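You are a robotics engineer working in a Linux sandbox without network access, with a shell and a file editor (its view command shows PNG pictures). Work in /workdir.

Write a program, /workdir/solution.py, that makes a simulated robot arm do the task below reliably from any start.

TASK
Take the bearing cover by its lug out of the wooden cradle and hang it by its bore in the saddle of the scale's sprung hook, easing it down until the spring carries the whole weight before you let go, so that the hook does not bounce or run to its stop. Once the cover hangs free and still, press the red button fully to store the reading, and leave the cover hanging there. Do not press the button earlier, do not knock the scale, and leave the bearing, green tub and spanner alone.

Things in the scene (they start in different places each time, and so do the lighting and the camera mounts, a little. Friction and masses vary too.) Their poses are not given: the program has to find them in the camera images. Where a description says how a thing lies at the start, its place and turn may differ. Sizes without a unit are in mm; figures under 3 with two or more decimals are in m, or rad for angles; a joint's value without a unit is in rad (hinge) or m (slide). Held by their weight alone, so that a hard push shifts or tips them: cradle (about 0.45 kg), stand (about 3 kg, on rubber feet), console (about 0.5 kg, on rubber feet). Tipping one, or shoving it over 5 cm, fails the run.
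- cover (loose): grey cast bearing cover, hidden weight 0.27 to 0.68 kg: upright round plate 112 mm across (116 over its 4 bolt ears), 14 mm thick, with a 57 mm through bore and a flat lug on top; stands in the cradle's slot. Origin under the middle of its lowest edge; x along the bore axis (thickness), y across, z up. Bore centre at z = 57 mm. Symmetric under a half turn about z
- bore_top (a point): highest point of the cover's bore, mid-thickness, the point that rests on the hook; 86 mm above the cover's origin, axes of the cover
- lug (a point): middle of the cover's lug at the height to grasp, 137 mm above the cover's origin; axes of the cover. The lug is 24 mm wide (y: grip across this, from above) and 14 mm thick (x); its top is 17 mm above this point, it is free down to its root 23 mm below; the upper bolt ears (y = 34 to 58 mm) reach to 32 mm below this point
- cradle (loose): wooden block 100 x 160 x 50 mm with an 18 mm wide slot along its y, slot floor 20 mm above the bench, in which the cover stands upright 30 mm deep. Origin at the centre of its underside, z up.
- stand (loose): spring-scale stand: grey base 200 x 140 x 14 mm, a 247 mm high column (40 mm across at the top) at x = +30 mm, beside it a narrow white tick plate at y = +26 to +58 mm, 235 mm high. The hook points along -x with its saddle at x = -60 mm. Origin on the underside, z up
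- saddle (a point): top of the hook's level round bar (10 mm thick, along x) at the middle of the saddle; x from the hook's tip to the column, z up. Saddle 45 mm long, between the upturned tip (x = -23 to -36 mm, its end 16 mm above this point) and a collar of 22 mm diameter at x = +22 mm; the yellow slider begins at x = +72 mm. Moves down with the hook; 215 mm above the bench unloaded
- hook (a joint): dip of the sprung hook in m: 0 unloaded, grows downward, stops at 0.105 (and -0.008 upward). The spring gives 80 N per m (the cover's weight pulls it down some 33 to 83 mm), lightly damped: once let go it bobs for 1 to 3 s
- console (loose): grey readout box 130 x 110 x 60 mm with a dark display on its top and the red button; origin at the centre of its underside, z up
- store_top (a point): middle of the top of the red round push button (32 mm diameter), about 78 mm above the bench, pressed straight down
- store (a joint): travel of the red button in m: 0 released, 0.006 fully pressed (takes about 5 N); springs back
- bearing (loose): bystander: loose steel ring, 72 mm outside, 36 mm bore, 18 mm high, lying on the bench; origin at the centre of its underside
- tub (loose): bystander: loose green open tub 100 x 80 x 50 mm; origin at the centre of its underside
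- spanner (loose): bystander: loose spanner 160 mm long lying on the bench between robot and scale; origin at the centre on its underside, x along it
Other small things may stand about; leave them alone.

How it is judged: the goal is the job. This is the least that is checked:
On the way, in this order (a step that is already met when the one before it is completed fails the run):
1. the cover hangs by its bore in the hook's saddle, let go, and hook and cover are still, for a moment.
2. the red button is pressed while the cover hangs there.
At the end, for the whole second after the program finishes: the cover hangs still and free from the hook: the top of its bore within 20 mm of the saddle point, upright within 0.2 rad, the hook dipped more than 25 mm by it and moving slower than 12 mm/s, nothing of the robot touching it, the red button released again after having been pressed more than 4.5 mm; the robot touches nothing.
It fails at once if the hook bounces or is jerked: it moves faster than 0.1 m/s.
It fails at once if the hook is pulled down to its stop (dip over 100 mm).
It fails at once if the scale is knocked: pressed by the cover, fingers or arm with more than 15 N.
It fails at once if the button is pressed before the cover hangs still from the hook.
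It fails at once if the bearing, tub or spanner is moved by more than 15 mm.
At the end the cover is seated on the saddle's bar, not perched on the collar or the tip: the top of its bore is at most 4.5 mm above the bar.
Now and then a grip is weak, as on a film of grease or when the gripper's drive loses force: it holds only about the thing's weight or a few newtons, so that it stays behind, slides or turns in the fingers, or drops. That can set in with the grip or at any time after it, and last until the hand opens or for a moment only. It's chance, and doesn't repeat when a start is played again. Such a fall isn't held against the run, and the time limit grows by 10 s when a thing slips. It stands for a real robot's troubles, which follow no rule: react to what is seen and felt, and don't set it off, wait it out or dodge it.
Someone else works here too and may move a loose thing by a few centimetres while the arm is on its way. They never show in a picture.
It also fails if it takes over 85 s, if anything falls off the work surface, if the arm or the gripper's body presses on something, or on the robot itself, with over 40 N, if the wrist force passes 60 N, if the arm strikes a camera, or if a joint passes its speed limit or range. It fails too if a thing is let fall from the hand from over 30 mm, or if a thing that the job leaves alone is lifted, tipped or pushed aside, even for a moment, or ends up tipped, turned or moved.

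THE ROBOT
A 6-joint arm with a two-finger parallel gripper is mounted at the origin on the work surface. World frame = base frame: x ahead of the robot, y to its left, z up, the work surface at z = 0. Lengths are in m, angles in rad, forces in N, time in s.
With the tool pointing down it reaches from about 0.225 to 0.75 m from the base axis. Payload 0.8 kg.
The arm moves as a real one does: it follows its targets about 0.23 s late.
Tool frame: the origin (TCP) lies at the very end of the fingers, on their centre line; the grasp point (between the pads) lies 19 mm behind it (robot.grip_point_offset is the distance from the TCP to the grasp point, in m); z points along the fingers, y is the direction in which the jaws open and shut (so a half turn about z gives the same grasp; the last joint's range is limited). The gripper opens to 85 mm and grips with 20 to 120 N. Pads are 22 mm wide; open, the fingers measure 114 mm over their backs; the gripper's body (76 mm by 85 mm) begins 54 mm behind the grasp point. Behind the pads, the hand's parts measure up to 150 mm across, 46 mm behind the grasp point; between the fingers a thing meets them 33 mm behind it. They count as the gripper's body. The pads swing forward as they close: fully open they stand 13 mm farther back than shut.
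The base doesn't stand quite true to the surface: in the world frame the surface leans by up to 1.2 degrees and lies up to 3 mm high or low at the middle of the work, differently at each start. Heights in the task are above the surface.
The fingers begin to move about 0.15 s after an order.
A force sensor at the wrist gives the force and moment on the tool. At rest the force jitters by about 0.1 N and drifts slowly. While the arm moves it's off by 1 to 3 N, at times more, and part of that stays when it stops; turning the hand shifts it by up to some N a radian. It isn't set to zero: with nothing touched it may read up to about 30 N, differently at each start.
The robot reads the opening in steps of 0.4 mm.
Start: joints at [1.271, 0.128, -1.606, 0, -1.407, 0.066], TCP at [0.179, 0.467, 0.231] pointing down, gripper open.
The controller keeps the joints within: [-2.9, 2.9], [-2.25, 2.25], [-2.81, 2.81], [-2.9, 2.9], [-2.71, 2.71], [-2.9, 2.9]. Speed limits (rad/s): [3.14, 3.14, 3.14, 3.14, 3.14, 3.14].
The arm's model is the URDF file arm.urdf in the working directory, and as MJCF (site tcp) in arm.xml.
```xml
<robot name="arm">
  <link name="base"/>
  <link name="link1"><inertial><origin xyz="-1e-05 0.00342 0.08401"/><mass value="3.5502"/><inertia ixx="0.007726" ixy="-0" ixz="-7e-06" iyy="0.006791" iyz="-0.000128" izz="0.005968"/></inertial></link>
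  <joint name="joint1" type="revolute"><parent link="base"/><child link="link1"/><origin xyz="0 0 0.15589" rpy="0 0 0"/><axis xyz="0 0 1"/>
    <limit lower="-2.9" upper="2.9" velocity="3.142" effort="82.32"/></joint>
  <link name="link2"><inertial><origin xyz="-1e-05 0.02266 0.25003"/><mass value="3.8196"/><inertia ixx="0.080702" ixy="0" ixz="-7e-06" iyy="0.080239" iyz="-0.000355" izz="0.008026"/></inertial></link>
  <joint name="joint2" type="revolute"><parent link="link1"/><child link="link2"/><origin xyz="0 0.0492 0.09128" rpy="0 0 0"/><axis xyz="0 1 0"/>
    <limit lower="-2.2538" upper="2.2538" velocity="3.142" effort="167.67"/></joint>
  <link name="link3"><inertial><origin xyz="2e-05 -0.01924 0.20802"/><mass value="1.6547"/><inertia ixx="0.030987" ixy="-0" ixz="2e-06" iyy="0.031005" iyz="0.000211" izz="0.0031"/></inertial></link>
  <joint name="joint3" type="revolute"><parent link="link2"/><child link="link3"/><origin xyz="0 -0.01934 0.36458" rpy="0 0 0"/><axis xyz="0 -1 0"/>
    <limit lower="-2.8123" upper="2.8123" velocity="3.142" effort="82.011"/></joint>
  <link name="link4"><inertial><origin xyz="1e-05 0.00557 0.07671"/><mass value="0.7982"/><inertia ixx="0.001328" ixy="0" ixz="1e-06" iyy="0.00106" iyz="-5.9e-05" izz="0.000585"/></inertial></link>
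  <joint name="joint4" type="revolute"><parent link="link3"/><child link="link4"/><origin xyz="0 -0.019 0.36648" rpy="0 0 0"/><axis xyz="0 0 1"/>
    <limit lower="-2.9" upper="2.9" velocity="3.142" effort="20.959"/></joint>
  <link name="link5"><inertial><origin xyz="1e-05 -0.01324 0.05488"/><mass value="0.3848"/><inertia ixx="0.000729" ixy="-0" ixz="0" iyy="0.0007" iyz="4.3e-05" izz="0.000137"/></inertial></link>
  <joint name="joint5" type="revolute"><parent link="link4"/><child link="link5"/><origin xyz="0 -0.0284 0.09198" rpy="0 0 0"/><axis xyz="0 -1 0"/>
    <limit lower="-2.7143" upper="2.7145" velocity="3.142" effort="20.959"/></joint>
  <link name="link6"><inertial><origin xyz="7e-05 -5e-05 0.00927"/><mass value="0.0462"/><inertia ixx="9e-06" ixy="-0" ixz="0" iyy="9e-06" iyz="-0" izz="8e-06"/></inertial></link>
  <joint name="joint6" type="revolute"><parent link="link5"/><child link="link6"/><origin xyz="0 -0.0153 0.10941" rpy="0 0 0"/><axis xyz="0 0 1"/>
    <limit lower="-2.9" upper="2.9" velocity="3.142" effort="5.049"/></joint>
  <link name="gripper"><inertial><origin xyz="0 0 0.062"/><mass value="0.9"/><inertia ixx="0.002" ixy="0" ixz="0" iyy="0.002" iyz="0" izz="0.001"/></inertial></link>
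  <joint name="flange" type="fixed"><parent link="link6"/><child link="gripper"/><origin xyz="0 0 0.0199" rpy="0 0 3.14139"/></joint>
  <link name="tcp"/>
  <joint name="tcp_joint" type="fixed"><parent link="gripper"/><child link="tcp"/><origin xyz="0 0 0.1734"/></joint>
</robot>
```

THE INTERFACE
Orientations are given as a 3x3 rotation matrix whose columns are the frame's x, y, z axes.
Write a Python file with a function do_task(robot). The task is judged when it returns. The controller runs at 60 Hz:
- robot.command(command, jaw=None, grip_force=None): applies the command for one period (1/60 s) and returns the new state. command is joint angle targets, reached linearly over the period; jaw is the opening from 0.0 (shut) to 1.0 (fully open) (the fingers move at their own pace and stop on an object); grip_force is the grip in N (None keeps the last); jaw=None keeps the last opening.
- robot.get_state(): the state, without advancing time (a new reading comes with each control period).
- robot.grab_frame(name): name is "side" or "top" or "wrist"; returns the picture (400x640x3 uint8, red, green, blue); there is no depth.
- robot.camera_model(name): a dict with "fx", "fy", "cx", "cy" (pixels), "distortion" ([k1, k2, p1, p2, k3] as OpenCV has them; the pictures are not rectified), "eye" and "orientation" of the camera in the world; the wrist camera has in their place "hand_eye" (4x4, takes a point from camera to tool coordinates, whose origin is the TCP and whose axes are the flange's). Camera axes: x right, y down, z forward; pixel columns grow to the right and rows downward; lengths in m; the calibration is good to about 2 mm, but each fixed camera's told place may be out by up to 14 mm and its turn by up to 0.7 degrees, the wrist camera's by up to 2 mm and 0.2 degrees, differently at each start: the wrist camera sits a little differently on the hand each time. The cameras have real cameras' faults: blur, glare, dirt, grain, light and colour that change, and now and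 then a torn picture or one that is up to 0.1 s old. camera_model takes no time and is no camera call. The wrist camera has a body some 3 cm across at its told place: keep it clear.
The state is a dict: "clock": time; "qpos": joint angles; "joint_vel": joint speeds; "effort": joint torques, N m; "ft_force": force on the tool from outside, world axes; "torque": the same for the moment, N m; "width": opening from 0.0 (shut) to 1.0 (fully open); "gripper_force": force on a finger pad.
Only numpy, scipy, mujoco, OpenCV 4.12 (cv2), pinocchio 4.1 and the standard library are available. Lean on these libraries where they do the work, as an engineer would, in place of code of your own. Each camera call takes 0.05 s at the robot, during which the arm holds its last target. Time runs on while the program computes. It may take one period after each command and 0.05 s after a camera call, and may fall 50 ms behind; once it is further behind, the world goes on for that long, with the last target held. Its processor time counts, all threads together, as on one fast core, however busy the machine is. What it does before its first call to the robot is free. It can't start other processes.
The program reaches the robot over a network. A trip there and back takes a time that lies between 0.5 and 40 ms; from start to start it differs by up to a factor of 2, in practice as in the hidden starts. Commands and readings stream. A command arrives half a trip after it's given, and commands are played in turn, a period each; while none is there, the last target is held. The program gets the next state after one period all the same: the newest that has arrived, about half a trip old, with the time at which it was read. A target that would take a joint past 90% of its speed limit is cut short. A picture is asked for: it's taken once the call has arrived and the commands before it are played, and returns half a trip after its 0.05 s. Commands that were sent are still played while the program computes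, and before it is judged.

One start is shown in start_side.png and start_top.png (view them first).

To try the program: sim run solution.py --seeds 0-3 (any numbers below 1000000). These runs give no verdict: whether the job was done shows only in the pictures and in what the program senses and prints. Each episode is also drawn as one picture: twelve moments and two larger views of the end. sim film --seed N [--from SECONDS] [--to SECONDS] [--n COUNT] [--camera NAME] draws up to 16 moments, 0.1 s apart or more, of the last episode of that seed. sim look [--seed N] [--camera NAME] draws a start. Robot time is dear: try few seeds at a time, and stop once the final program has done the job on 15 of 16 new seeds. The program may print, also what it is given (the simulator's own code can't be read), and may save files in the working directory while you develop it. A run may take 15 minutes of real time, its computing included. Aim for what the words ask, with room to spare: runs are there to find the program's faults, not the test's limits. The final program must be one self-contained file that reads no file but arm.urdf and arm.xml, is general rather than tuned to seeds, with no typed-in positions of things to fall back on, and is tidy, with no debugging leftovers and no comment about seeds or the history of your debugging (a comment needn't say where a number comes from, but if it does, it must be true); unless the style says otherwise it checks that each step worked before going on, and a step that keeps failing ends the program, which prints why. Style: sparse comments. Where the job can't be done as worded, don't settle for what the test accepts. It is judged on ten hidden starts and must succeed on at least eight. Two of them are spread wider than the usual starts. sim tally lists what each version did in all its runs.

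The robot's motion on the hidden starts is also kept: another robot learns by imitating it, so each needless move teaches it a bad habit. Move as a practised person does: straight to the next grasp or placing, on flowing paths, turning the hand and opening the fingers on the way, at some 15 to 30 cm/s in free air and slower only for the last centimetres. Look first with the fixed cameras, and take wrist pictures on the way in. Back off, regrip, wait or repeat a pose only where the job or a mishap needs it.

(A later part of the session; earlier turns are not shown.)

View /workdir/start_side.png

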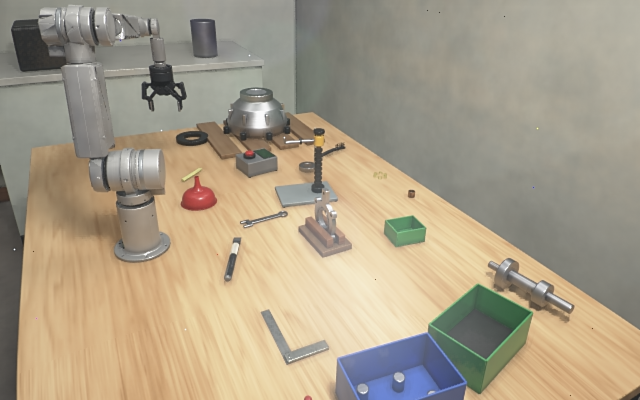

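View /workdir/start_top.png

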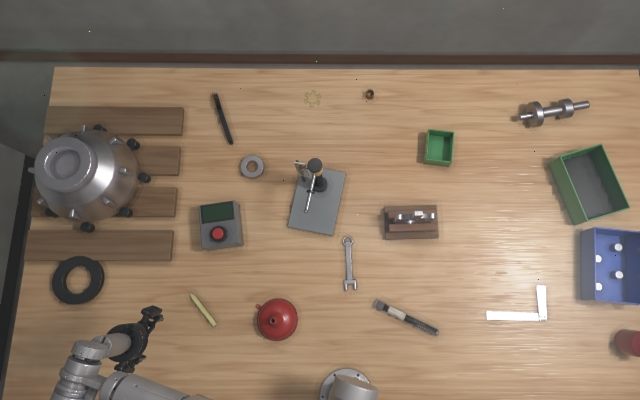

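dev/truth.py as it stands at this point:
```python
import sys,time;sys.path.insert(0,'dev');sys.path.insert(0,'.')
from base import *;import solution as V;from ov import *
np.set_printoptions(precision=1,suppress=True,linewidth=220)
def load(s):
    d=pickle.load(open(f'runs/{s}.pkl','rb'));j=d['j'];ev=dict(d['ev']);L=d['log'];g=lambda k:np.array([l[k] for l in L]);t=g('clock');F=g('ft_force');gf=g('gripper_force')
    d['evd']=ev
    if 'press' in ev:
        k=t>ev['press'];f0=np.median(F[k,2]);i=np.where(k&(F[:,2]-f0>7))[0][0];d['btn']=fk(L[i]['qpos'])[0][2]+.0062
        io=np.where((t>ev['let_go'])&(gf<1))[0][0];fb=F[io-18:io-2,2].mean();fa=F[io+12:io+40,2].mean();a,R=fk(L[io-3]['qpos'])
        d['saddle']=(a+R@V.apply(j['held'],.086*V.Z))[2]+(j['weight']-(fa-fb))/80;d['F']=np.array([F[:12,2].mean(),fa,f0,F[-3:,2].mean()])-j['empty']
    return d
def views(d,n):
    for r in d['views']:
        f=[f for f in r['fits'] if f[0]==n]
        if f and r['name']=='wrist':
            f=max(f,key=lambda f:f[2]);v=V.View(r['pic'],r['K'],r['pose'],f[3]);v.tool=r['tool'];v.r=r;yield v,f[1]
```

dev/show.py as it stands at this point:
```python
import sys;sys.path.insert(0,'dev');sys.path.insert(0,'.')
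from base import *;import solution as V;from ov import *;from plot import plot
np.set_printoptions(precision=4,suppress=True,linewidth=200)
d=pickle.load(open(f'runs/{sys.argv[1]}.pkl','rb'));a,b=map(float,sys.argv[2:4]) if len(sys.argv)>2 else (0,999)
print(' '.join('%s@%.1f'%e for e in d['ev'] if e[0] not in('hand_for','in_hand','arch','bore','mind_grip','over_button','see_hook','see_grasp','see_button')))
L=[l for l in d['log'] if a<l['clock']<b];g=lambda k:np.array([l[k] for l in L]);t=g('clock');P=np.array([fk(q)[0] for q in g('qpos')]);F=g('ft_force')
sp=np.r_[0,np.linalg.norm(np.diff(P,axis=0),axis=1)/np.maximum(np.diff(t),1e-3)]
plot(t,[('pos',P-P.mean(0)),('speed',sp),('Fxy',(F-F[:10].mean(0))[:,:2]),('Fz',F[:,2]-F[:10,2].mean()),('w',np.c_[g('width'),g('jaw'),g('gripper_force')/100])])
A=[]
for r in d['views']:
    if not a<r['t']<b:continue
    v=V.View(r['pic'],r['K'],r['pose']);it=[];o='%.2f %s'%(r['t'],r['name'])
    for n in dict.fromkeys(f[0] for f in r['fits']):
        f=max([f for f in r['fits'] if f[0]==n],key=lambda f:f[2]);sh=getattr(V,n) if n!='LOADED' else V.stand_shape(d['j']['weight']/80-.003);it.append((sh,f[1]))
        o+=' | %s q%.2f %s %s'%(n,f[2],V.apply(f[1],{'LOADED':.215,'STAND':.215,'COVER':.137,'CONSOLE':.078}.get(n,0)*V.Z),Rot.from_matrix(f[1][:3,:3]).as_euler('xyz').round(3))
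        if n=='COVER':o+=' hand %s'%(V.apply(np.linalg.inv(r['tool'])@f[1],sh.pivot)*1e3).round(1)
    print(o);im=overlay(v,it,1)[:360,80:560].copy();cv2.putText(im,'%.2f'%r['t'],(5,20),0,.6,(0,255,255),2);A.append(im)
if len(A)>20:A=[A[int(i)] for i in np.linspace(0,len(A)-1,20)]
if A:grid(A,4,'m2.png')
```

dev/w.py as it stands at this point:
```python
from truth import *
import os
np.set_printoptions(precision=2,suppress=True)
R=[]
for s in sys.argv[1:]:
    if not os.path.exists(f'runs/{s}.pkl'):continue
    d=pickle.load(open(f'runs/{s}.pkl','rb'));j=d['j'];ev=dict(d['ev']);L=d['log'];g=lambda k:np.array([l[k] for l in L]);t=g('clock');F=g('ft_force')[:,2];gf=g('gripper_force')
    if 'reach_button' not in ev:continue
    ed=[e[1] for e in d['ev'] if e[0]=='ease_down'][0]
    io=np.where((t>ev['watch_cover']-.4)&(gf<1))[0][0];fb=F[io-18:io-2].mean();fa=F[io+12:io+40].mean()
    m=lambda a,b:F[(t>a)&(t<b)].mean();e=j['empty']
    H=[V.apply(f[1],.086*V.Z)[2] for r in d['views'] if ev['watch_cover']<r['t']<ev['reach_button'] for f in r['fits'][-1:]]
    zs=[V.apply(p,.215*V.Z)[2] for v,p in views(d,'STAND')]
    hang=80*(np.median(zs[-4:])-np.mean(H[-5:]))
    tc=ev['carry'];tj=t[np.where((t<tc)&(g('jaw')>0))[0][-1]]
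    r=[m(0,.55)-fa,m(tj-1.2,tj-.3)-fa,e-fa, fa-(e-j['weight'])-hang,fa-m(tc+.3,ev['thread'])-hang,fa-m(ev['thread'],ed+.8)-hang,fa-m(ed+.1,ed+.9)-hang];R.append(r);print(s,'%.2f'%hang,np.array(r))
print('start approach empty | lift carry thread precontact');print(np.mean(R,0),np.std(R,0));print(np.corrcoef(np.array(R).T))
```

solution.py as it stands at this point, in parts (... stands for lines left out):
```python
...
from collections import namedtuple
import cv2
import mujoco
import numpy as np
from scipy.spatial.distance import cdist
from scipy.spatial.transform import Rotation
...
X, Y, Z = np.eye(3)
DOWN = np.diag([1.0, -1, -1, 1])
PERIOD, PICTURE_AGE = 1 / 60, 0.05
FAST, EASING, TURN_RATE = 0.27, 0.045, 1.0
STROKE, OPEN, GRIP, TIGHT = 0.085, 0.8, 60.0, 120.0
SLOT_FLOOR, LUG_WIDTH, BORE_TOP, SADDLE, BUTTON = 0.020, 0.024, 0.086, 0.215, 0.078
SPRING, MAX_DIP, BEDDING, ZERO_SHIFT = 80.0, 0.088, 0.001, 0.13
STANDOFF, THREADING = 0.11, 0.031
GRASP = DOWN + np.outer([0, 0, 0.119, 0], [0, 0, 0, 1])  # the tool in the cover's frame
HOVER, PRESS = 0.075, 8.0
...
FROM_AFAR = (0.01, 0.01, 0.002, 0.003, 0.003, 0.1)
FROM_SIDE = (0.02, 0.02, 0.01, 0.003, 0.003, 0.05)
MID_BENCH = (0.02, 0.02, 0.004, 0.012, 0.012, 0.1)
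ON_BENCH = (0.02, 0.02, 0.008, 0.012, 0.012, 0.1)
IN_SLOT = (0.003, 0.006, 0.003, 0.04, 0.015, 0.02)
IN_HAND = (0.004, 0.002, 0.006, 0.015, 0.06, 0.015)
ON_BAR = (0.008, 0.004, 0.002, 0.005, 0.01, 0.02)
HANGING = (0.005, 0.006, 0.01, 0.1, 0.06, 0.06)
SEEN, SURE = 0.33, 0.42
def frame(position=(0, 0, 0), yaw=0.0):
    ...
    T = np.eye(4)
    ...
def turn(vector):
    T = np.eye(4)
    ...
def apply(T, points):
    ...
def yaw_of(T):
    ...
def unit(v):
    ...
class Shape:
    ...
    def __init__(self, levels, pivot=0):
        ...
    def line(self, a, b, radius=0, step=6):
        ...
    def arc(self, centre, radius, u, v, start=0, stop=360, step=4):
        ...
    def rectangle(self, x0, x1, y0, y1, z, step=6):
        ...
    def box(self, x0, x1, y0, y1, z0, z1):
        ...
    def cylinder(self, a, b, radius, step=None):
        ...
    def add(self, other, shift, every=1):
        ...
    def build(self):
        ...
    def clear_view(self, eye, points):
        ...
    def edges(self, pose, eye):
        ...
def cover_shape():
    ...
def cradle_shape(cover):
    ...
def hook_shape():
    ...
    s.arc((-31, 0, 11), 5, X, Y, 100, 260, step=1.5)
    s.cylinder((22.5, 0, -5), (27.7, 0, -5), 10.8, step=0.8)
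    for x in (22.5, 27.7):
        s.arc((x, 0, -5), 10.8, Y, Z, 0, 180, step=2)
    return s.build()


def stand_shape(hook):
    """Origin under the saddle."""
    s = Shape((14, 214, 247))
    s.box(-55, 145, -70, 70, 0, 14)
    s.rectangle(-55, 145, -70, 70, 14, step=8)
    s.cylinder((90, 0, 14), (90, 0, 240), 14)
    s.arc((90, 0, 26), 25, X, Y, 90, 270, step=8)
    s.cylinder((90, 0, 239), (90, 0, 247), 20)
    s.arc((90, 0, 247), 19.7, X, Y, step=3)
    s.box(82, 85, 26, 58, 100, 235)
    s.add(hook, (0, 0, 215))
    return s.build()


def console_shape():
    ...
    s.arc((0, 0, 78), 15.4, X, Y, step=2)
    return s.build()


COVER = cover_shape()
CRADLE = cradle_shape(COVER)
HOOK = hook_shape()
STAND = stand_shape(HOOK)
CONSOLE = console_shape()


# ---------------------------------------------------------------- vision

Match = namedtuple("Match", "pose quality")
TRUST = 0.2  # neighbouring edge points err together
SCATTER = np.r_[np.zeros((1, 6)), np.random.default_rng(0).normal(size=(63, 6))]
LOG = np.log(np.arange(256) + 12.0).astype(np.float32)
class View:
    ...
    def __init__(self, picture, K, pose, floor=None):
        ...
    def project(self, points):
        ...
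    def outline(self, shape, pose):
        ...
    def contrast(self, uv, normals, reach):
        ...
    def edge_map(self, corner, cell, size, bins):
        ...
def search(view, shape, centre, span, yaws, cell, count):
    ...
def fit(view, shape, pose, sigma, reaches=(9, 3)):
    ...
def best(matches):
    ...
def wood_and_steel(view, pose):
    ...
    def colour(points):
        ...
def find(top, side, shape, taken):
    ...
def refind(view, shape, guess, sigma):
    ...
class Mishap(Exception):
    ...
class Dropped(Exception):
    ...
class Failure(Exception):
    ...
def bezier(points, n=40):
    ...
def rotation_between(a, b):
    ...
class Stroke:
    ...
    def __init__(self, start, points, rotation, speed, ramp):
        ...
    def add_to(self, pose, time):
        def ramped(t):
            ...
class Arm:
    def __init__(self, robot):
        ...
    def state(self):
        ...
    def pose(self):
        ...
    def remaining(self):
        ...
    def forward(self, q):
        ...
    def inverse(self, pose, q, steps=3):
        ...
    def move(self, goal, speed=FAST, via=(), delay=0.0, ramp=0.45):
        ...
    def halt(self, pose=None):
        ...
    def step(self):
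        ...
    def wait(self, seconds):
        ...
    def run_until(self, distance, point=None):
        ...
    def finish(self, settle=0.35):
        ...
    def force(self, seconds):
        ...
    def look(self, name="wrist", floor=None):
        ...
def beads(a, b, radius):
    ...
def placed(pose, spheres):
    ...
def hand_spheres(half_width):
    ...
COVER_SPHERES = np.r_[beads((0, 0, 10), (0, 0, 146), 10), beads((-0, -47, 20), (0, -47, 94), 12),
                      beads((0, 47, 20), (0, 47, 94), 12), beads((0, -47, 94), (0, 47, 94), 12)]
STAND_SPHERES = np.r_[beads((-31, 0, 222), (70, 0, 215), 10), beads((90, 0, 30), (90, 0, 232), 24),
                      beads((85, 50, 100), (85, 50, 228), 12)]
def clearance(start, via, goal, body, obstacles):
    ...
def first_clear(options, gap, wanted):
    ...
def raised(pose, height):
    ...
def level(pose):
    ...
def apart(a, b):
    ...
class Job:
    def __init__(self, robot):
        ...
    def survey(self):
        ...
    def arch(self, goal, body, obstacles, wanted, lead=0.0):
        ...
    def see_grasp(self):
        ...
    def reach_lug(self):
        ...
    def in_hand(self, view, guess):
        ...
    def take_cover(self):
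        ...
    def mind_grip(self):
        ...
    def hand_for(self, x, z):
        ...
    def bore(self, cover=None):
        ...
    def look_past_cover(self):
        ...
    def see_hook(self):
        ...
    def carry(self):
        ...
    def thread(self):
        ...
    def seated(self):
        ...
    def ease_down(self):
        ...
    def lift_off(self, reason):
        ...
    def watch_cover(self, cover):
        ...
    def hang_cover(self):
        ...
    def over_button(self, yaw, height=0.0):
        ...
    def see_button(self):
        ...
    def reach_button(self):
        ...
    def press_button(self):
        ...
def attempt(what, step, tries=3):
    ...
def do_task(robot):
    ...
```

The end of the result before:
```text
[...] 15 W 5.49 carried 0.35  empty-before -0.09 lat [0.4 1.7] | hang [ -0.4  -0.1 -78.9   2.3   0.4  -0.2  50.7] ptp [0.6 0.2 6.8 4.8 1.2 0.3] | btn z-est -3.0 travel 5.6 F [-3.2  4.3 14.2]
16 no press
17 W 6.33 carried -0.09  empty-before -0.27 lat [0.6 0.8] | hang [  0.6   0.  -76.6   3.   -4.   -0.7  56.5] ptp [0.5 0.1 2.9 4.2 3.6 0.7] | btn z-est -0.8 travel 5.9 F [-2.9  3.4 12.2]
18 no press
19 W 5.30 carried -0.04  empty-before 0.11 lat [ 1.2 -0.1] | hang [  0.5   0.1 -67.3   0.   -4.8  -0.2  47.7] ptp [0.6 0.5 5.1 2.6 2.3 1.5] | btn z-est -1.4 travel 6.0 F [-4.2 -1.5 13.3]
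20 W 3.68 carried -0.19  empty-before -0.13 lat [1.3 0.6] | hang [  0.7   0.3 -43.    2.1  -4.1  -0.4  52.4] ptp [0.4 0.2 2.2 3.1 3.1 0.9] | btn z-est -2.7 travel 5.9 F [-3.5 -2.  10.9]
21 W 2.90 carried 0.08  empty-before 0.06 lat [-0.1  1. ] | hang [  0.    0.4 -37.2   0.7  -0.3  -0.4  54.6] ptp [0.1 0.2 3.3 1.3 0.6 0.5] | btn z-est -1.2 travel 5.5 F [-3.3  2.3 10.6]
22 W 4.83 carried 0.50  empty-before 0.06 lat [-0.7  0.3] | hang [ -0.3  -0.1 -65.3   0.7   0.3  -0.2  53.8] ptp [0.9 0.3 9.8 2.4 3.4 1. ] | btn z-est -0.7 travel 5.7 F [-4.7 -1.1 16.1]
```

```bash
cd /workdir; sed -i "s/sh=getattr(V,n) if n!='LOADED' else V.stand_shape(d\['j'\]\['weight'\]\/80-.003);/sh=getattr(V,n);/; s/'see_hook',/'see_hook','look_past_cover',/" dev/show.py; python dev/show.py 16 8.3 17| cut -c1-220; cp m2.png m3.png; python dev/show.py 18 8 18| cut -c1-220
```

View /workdir/m3.png

View /workdir/m2.png

```text
survey@0.0 hang_cover@0.1 take_cover@0.1 reach_lug@0.1 carry@6.0 thread@8.1 ease_down@9.0 seated@11.5 seated@11.6 seated@11.7 lift_off@11.7 ease_down@11.7 seated@16.6 seated@16.6 seated@16.7 lift_off@16.8 ease_down@16.8 
8.33 wrist | COVER q0.53 [0.5012 0.102  0.2975] [-0.007  0.011 -0.233] hand [ -0.1   0.1 -17.6] | STAND q0.68 [0.5976 0.0883 0.2124] [-0.01  -0.003 -0.245]
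8.55 wrist | COVER q0.53 [0.5256 0.1051 0.2952] [-0.009 -0.001 -0.24 ] hand [ -0.2   0.2 -17.4] | STAND q0.61 [0.5974 0.0882 0.2137] [-0.01  -0.003 -0.245]
8.77 wrist | COVER q0.55 [0.548  0.1019 0.2947] [-0.009 -0.004 -0.242] hand [ -0.2   0.2 -17.4] | STAND q0.65 [0.5977 0.088  0.2121] [-0.01  -0.001 -0.248]
8.98 wrist | COVER q0.53 [0.5692 0.0969 0.2945] [-0.01  -0.005 -0.243] hand [ -0.3   0.2 -17.3] | STAND q0.60 [0.5979 0.088  0.2137] [-0.011 -0.001 -0.242]
9.25 wrist | COVER q0.54 [0.591  0.0914 0.2939] [-0.01  -0.005 -0.244] hand [ -0.2   0.2 -17.4] | STAND q0.60 [0.5974 0.0881 0.2138] [-0.011  0.006 -0.244]
9.52 wrist | COVER q0.56 [0.597  0.0894 0.2885] [-0.01  -0.004 -0.244] hand [ -0.2   0.3 -17.4] | STAND q0.64 [0.5972 0.0883 0.2144] [-0.011  0.009 -0.246]
9.78 wrist | COVER q0.54 [0.5975 0.0893 0.2773] [-0.011  0.004 -0.245] hand [ -0.1   0.2 -17.5] | STAND q0.60 [0.5973 0.0881 0.2139] [-0.011  0.009 -0.245]
11.60 wrist | COVER q0.52 [0.5984 0.0881 0.204 ] [-0.009  0.001 -0.244] hand [ -0.1   0.2 -17.6] | HOOK q0.45 [0.6109 0.0852 0.1528] [ 0.    -0.    -0.246]
11.67 wrist | COVER q0.52 [0.5984 0.088  0.2037] [-0.009  0.001 -0.244] hand [ -0.1   0.2 -17.6] | HOOK q0.46 [0.6109 0.0852 0.1525] [ 0.    -0.    -0.246]
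11.73 wrist | COVER q0.53 [0.5984 0.088  0.2035] [-0.008  0.    -0.244] hand [ -0.1   0.2 -17.5] | HOOK q0.45 [0.6108 0.0852 0.1523] [ 0.    -0.    -0.246]
16.62 wrist | COVER q0.51 [0.5987 0.0882 0.2042] [-0.01   0.004 -0.244] hand [  0.    0.1 -17.8] | HOOK q0.45 [0.6109 0.0853 0.1531] [ 0.    -0.    -0.246]
16.68 wrist | COVER q0.52 [0.5985 0.0881 0.2037] [-0.01   0.003 -0.244] hand [ -0.1   0.2 -17.5] | HOOK q0.45 [0.6108 0.0853 0.1526] [ 0.    -0.    -0.246]
16.76 wrist | COVER q0.52 [0.5987 0.0882 0.2038] [-0.01   0.004 -0.244] hand [ -0.    0.1 -17.7] | HOOK q0.45 [0.6109 0.0853 0.1526] [ 0.    -0.    -0.246]
survey@0.0 hang_cover@0.1 take_cover@0.1 reach_lug@0.1 carry@6.7 thread@9.0 ease_down@10.2 seated@12.8 seated@12.9 seated@13.0 lift_off@13.0 ease_down@13.0 seated@17.6 seated@17.7 seated@17.8 lift_off@17.8 ease_down@17.8
8.63 wrist | COVER q0.39 [ 0.5159 -0.0487  0.2991] [-0.002 -0.009 -0.355] hand [  0.1  -0.  -18. ] | STAND q0.40 [ 0.636  -0.0314  0.2132] [-0.009 -0.001 -0.377]
8.80 wrist | COVER q0.37 [ 0.5198 -0.0138  0.2989] [-0.    -0.006 -0.369] hand [  0.2  -0.1 -18.1] | STAND q0.60 [ 0.6345 -0.0362  0.2127] [ 0.009 -0.001 -0.378]
8.97 wrist | COVER q0.40 [0.5272 0.005  0.2985] [ 0.    -0.008 -0.379] hand [  0.1  -0.1 -18.2] | STAND q0.69 [ 0.634  -0.0372  0.2132] [ 0.01  -0.002 -0.378]
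9.18 wrist | COVER q0.40 [0.5353 0.0087 0.2969] [ 0.001 -0.005 -0.383] hand [  0.1  -0.1 -18.1] | STAND q0.69 [ 0.6319 -0.0368  0.2137] [ 0.011 -0.013 -0.38 ]
9.41 wrist | COVER q0.35 [ 0.5542 -0.0029  0.296 ] [ 0.006 -0.002 -0.381] hand [  0.2  -0.1 -18.1] | STAND q0.61 [ 0.633  -0.037   0.2141] [ 0.011 -0.005 -0.389]
9.68 wrist | COVER q0.35 [ 0.5764 -0.0151  0.2952] [ 0.009  0.    -0.379] hand [  0.2  -0.1 -18.2] | STAND q0.68 [ 0.6323 -0.0365  0.2145] [ 0.011 -0.008 -0.386]
9.94 wrist | COVER q0.34 [ 0.5968 -0.0234  0.2952] [ 0.009 -0.001 -0.378] hand [  0.2  -0.1 -18.1] | STAND q0.66 [ 0.6322 -0.0365  0.2139] [ 0.011 -0.006 -0.383]
10.16 wrist | COVER q0.34 [ 0.6151 -0.0305  0.2952] [ 0.01  -0.004 -0.378] hand [  0.1  -0.  -17.9] | STAND q0.58 [ 0.6319 -0.0363  0.2157] [ 0.009  0.004 -0.381]
10.47 wrist | COVER q0.34 [ 0.6304 -0.0368  0.2952] [ 0.009 -0.001 -0.379] hand [  0.1  -0.  -17.9] | STAND q0.56 [ 0.6317 -0.036   0.2159] [ 0.007 -0.007 -0.385]
10.79 wrist | COVER q0.34 [ 0.632 -0.037  0.291] [ 0.01  -0.    -0.382] hand [  0.   -0.1 -17.9] | STAND q0.59 [ 0.6318 -0.0364  0.2141] [ 0.009 -0.009 -0.383]
11.12 wrist | COVER q0.34 [ 0.6321 -0.0371  0.2791] [ 0.007 -0.004 -0.384] hand [  0.2  -0.1 -18.1] | STAND q0.60 [ 0.6318 -0.0364  0.2141] [ 0.009 -0.009 -0.383]
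12.91 wrist | COVER q0.28 [ 0.6303 -0.0361  0.208 ] [ 0.008 -0.056 -0.383] hand [ -1.5   0.1 -18. ] | HOOK q0.15 [ 0.6249 -0.035   0.157 ] [-0.     0.    -0.379]
12.97 wrist | COVER q0.27 [ 0.6302 -0.0361  0.2077] [ 0.008 -0.056 -0.383] hand [ -1.5   0.1 -18. ] | HOOK q0.15 [ 0.6249 -0.0349  0.1568] [-0.     0.    -0.379]
13.04 wrist | COVER q0.28 [ 0.6302 -0.0361  0.2075] [ 0.008 -0.056 -0.383] hand [ -1.6   0.1 -18. ] | HOOK q0.15 [ 0.6248 -0.0349  0.1566] [-0.     0.    -0.379]
17.69 wrist | COVER q0.27 [ 0.6303 -0.0363  0.2081] [ 0.007 -0.056 -0.383] hand [ -1.5   0.1 -18.1] | HOOK q0.16 [ 0.6251 -0.0346  0.1571] [-0.     0.    -0.379]
17.77 wrist | COVER q0.25 [ 0.6317 -0.0368  0.2075] [ 0.008 -0.013 -0.384] hand [ -0.   -0.  -17.9] | HOOK q0.16 [ 0.6251 -0.0346  0.1568] [-0.     0.    -0.379]
17.83 wrist | COVER q0.26 [ 0.632  -0.0368  0.2078] [ 0.009 -0.009 -0.383] hand [  0.3  -0.1 -18.3] | HOOK q0.16 [ 0.625  -0.0345  0.1566] [-0.    0.   -0.38]
```

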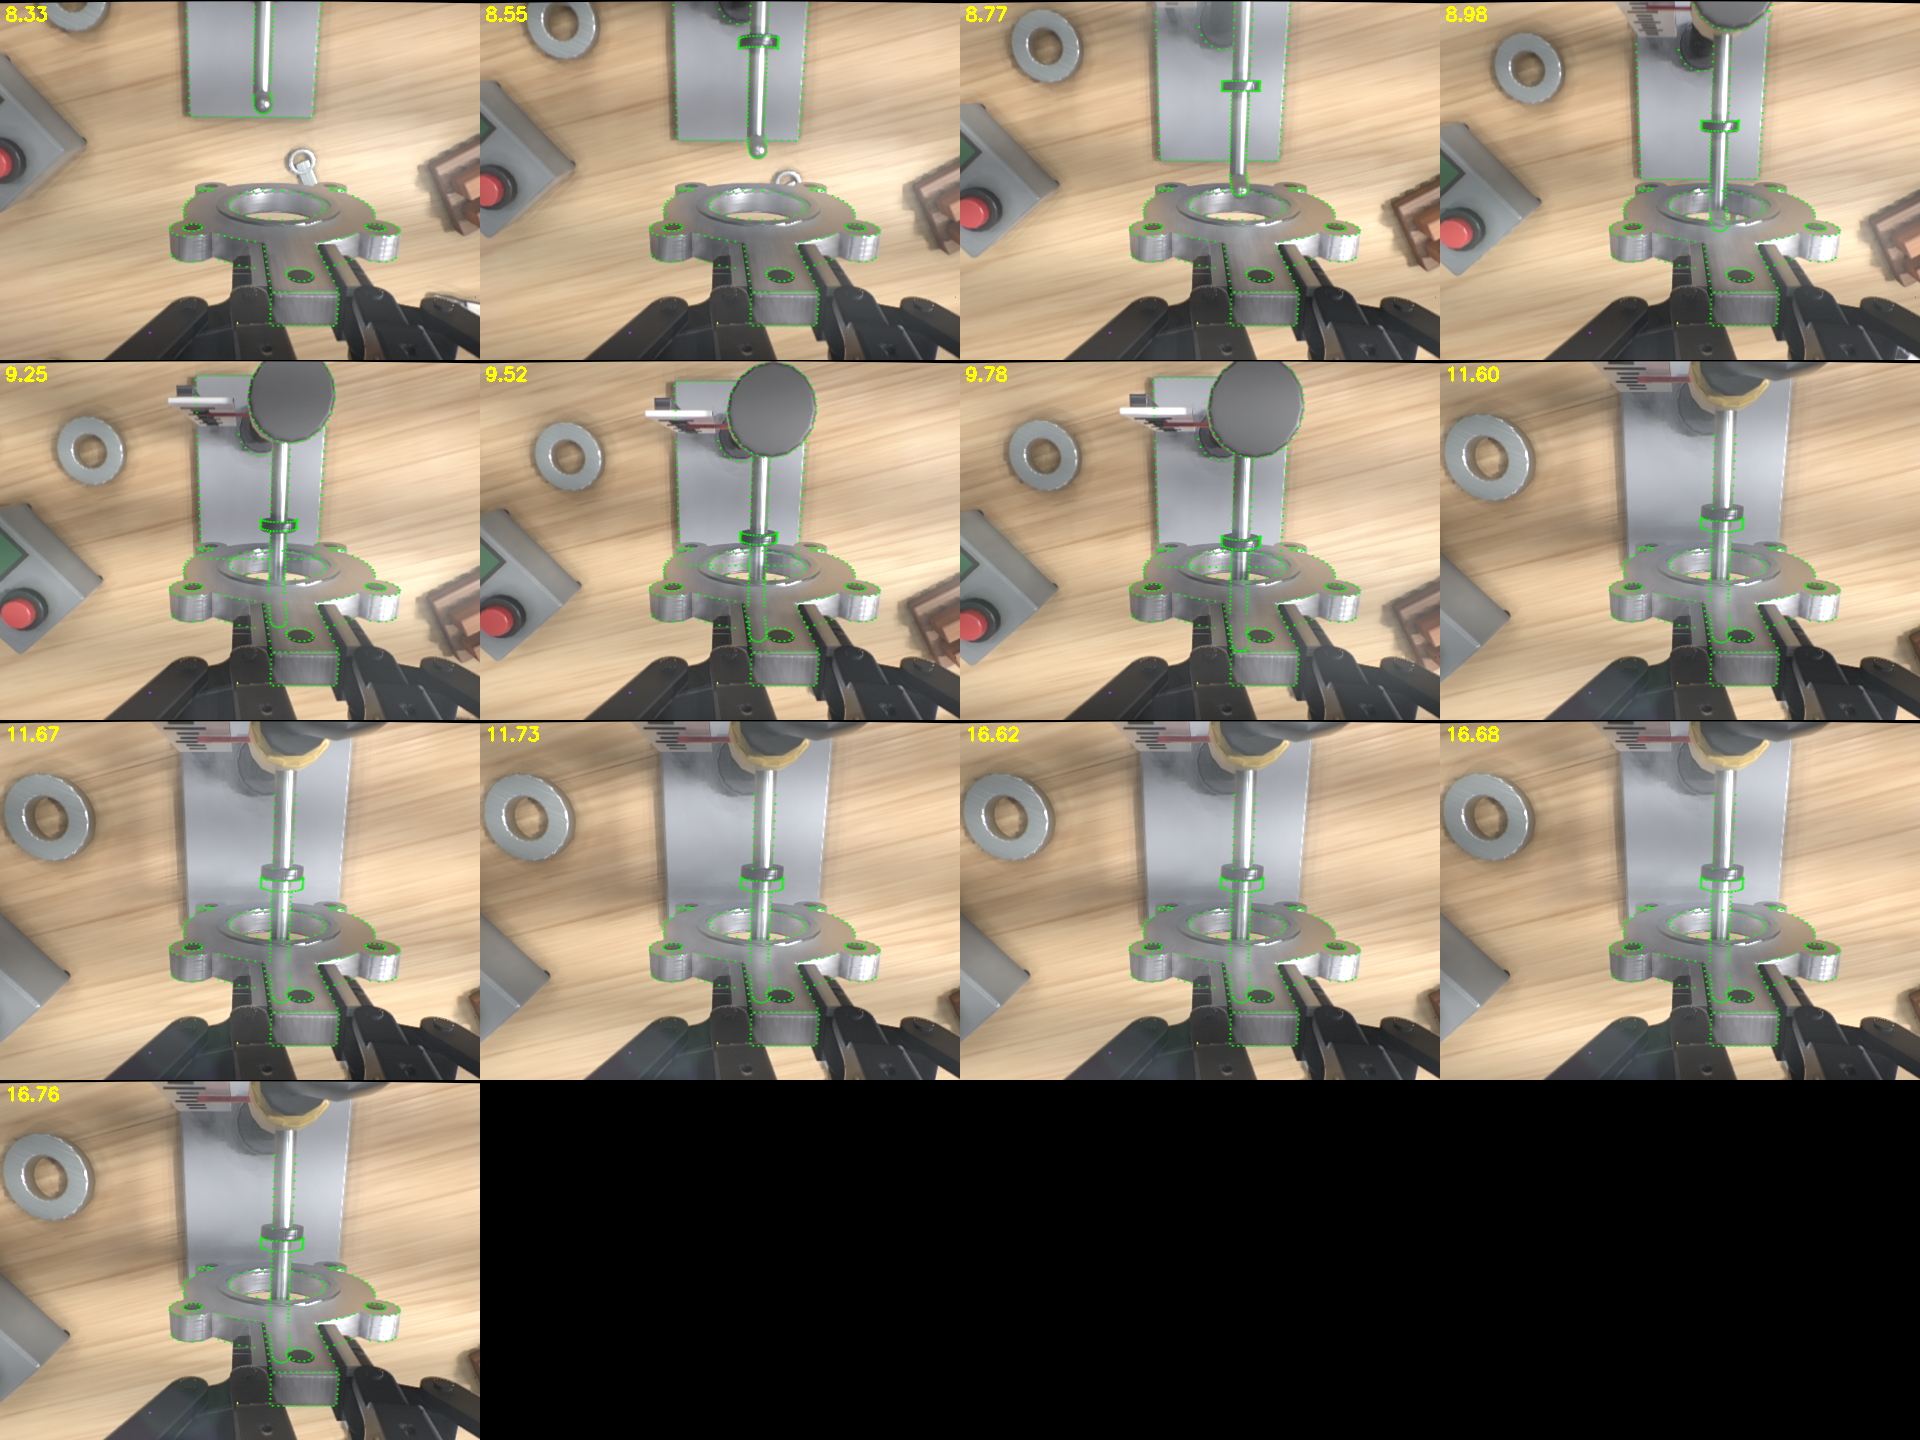

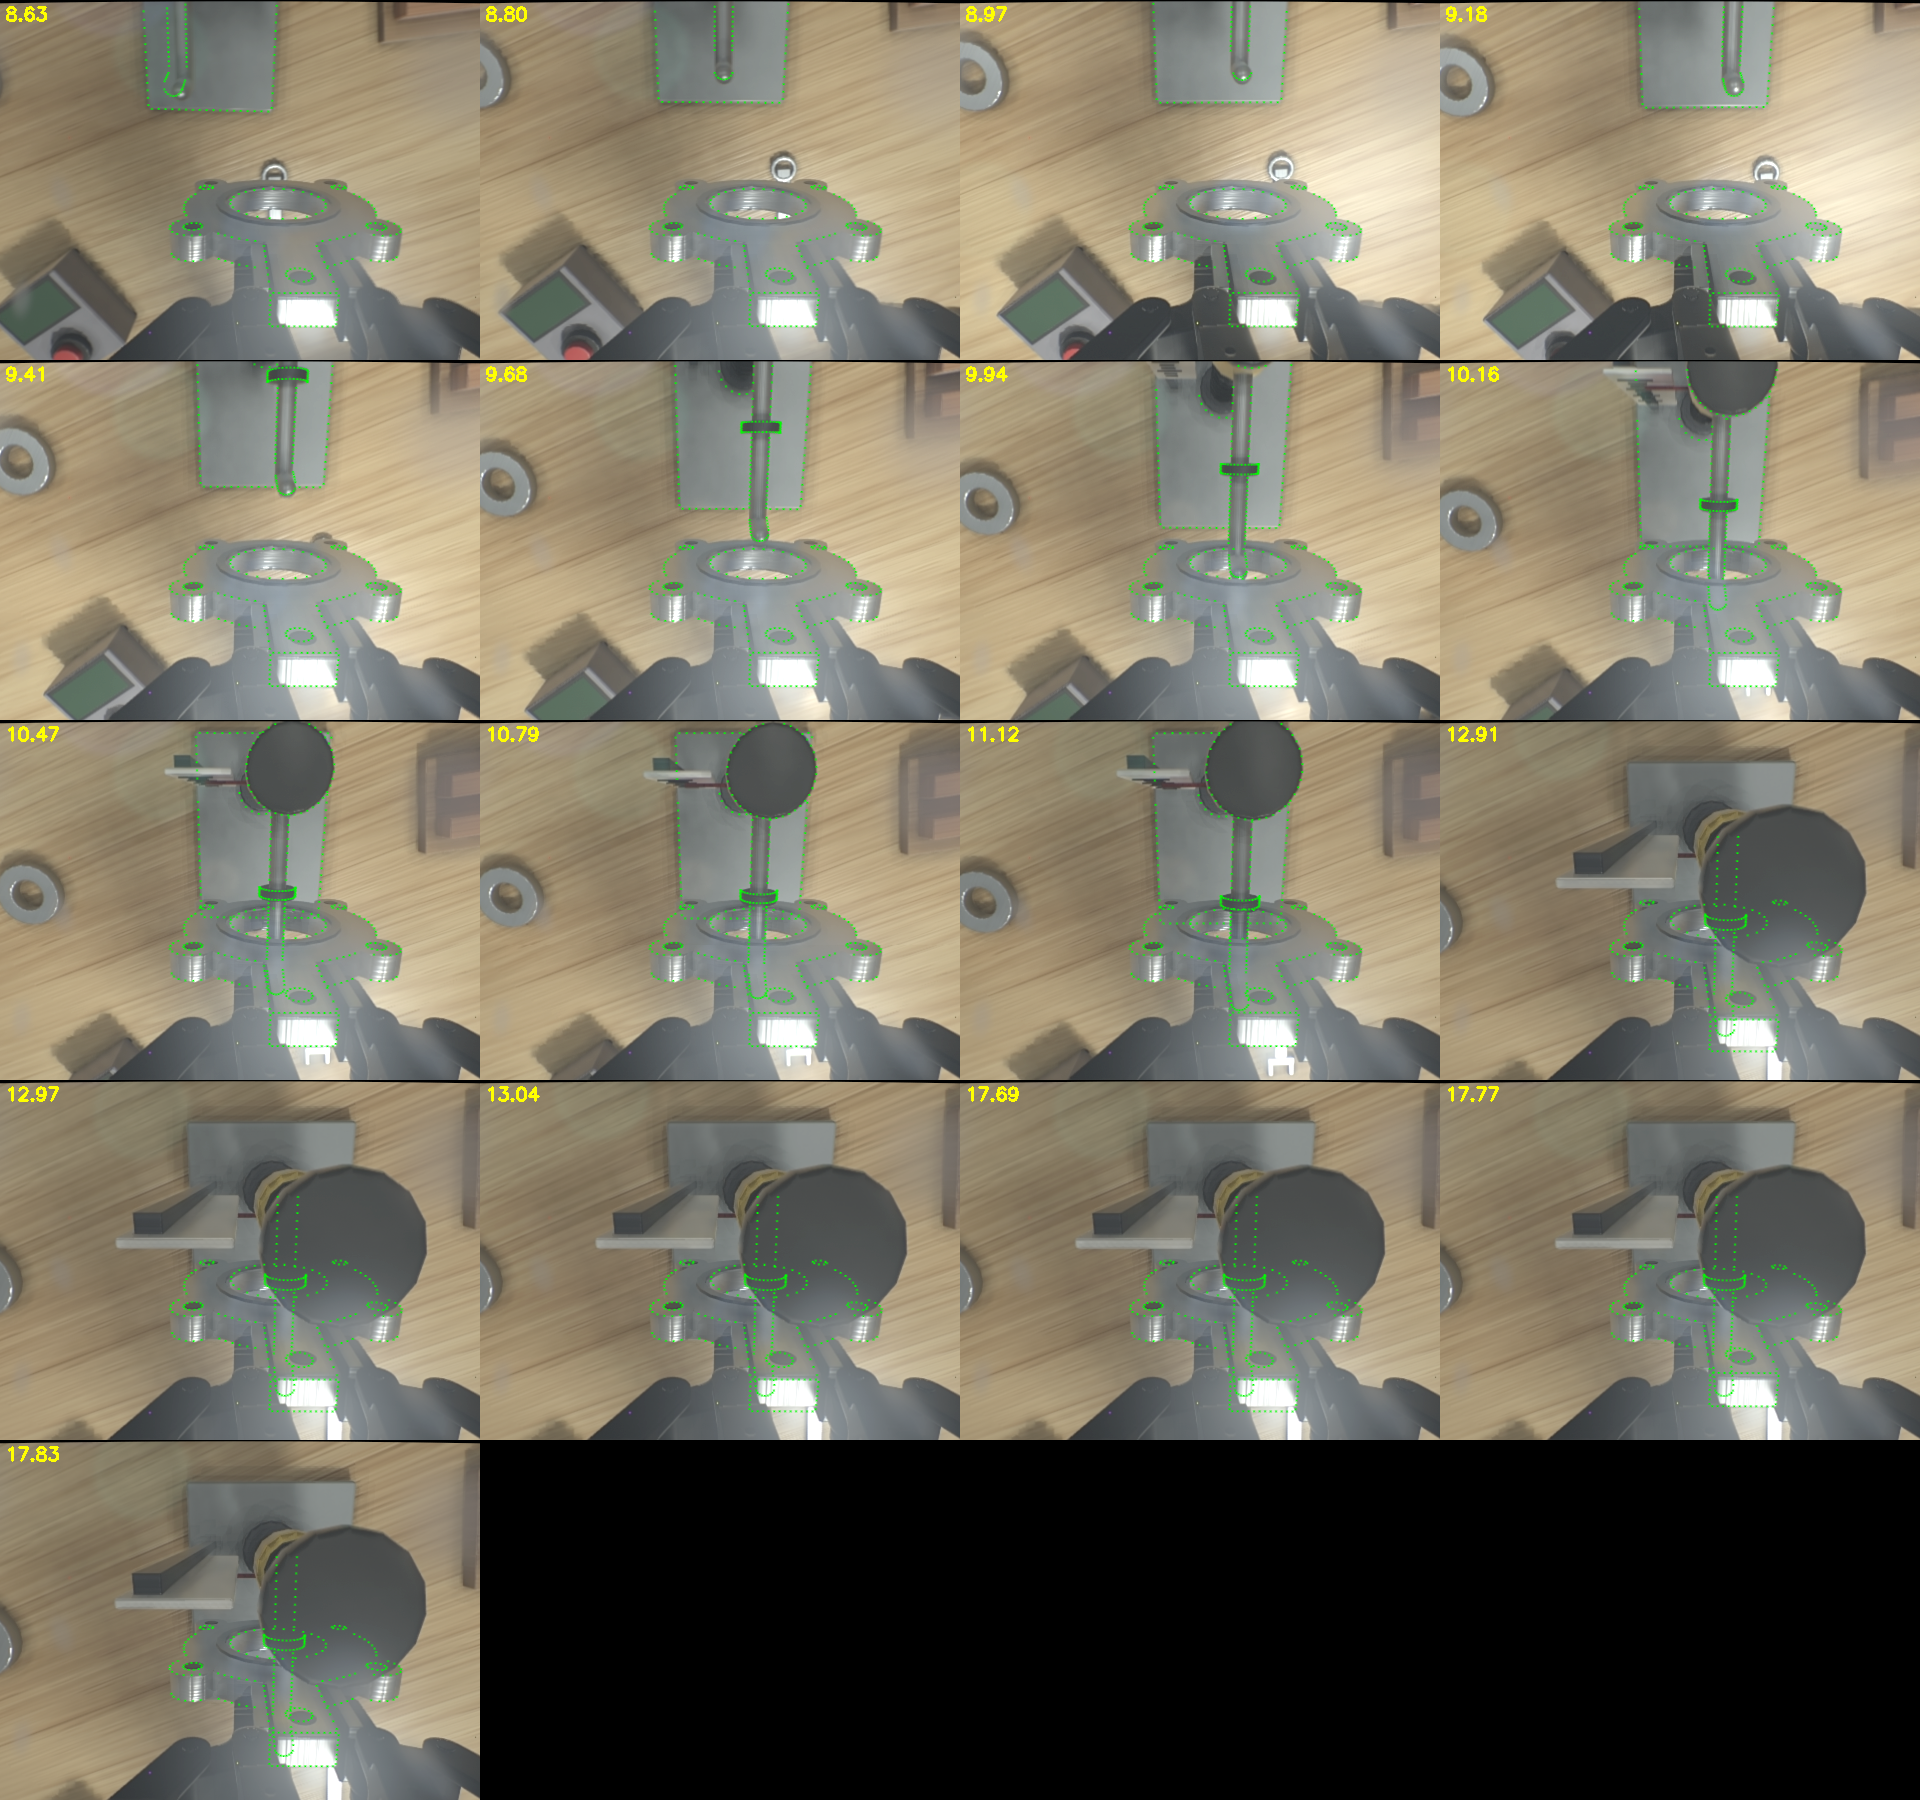

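```bash
cd /workdir; python - <<'E'
s=open('solution.py').read()
s=s.replace('''def stand_shape(hook):
    """Origin under the saddle."""
    s = Shape((14, 214, 247))''','''def stand_shape(hook, dip):
    """Origin under the saddle."""
    s = Shape((14, 214 - dip, 247))''').replace('s.add(hook, (0, 0, 215))','s.add(hook, (0, 0, 215 - dip))').replace('STAND = stand_shape(HOOK)','STAND_BY_DIP = [stand_shape(HOOK, dip) for dip in range(0, 101, 2)]\nSTAND = STAND_BY_DIP[0]').replace("s.arc((90, 0, 247), 19.7, X, Y, step=3)","s.arc((90, 0, 247), 19.7, X, Y, step=2)")
open('solution.py','w').write(s)
E
cat > dev/c8.py <<'E'
from truth import *
A=[]
for s in range(11,23):
    d=pickle.load(open(f'runs/{s}.pkl','rb'));st=d['j']['stand'];v,_=next(views(d,'HOOK'));c=max([f for f in v.r['fits'] if f[0]=='COVER'],key=lambda f:f[2])[1];v.cover=c;o=''
    dip=.215-V.apply(np.linalg.inv(st)@c,.086*V.Z)[2];sh=V.STAND_BY_DIP[round(dip/.002)]
    for dx in(0,.02,-.03):
        m=V.refind(v,sh,st@V.frame(dx*V.X),V.MID_BENCH);o+=' | %s q%.2f'%((V.apply(np.linalg.inv(st)@m.pose,(.215-dip)*V.Z)-(.215-dip)*V.Z)*1e3,m.quality)
        if dx==0:A.append(overlay(v,[(sh,m.pose)],1.5)[:420,330:750])
    H=[V.apply(f[1],.086*V.Z)[2] for r in d['views'] for f in r['fits'][-1:] if f[0]=='COVER']
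    print(s,o,'W %.2f hang*k %.2f'%(d['j']['weight'],80*(st[2,3]+.215-np.mean(H[-5:]))))
grid(A,4)
E
python dev/c8.py; python dev/w.py $(seq 3 22)
```

View /workdir/m.png

```text
11  | [-0.  -0.2  0.8] q0.59 | [-0.  -0.2  0.7] q0.59 | [ 0.  -0.8  0.6] q0.56 W 3.23 hang*k 3.57
12  | [-0.2  0.4  1.6] q0.63 | [-0.5  0.3  0.6] q0.71 | [-0.1  0.5  1.4] q0.70 W 2.83 hang*k 2.89
13  | [-0.7 -0.1 -2. ] q0.60 | [0.9 0.4 3.1] q0.58 | [-0.6 -0.  -1.8] q0.60 W 2.86 hang*k 2.71
14  | [-0.5  0.6  2.2] q0.65 | [-0.5  0.6  2.3] q0.65 | [-1.   0.3  1.4] q0.55 W 2.82 hang*k 2.68
15  | [-1.2 -0.1  0.1] q0.55 | [ 0.4 12.1 -0.8] q0.33 | [-6.8 -0.8 -0.8] q0.31 W 5.49 hang*k 6.30
16  | [19.6  1.1 -1.6] q0.59 | [19.6  1.1 -1.7] q0.58 | [-12.2  -2.2   2.3] q0.29 W 5.14 hang*k 8.32
17  | [-0.3  0.  -2.4] q0.63 | [1.  0.8 1.5] q0.63 | [ 0.4  0.6 -0.1] q0.64 W 6.33 hang*k 6.13
18  | [-35.2  -3.6   2.7] q0.51 | [-34.2 -20.4   3.3] q0.38 | [-35.1  -3.5   2.7] q0.64 W 4.72 hang*k 8.96
19  | [1.1 0.1 1.3] q0.60 | [1.1 0.1 1.1] q0.60 | [1.  0.1 1. ] q0.60 W 5.30 hang*k 5.32
20  | [-1.5  0.7  1.1] q0.55 | [-1.1  0.7  1.9] q0.63 | [-1.3  6.1  3.9] q0.35 W 3.68 hang*k 3.43
21  | [0.3 0.5 0.2] q0.61 | [0.3 0.5 0.3] q0.62 | [ 2.4  0.3 -1.8] q0.57 W 2.90 hang*k 2.97
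22  | [-1.6 -0.4 -0.7] q0.54 | [-0.3 -0.7 -2.3] q0.46 | [-1.8 -0.  -0.3] q0.48 W 4.83 hang*k 5.27
3 5.39 [ 0.36  0.   -0.09 -0.21 -0.21 -0.1   0.08]
4 3.55 [ 0.    0.06 -0.02 -0.07 -0.08 -0.32 -0.71]
5 3.19 [-0.08  0.13  0.05 -0.26 -0.31 -0.73 -0.6 ]
7 4.48 [ 0.06 -0.01  0.42 -0.18  0.25  0.26 -0.04]
8 4.25 [ 0.13  0.05  0.21  0.03  0.14 -0.13  0.03]
9 2.92 [ 0.56  0.49  0.49  0.05  0.12 -0.27 -0.32]
10 5.35 [ 0.11 -0.18  0.24  0.32  0.49 -0.05 -0.26]
11 3.56 [-0.27  0.05 -0.12 -0.21  0.01 -0.41 -0.49]
12 2.95 [-0.05 -0.2  -0.19  0.07  0.05 -0.21 -0.13]
13 2.71 [-0.16  0.01 -0.02  0.17 -0.01 -0.23 -0.13]
14 2.68 [ 0.14  0.01 -0.02  0.16  0.42 -0.01  0.02]
15 6.12 [-0.58 -0.27 -0.44 -0.2   0.07 -0.19 -0.1 ]
17 6.14 [-0.37  0.   -0.18  0.37  0.1   0.2   0.05]
19 5.28 [ 0.46  0.26  0.14 -0.12 -0.19 -0.3  -0.43]
20 3.56 [-0.23 -0.1   0.06  0.06  0.08  0.1   0.01]
21 2.95 [-0.05  0.17 -0.02 -0.03  0.09  0.04  0.03]
22 4.98 [-0.31 -0.19 -0.44  0.29  0.32 -0.08 -0.01]
start approach empty | lift carry thread precontact
[-0.02  0.02  0.    0.01  0.08 -0.14 -0.17] [0.29 0.18 0.24 0.19 0.21 0.23 0.24]
[[ 1.    0.68  0.72 -0.13 -0.11 -0.1  -0.14]
 [ 0.68  1.    0.63 -0.23 -0.35 -0.28 -0.35]
 [ 0.72  0.63  1.   -0.09  0.09  0.07 -0.18]
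 [-0.13 -0.23 -0.09  1.    0.65  0.46  0.38]
 [-0.11 -0.35  0.09  0.65  1.    0.6   0.43]
 [-0.1  -0.28  0.07  0.46  0.6   1.    0.77]
 [-0.14 -0.35 -0.18  0.38  0.43  0.77  1.  ]]
```

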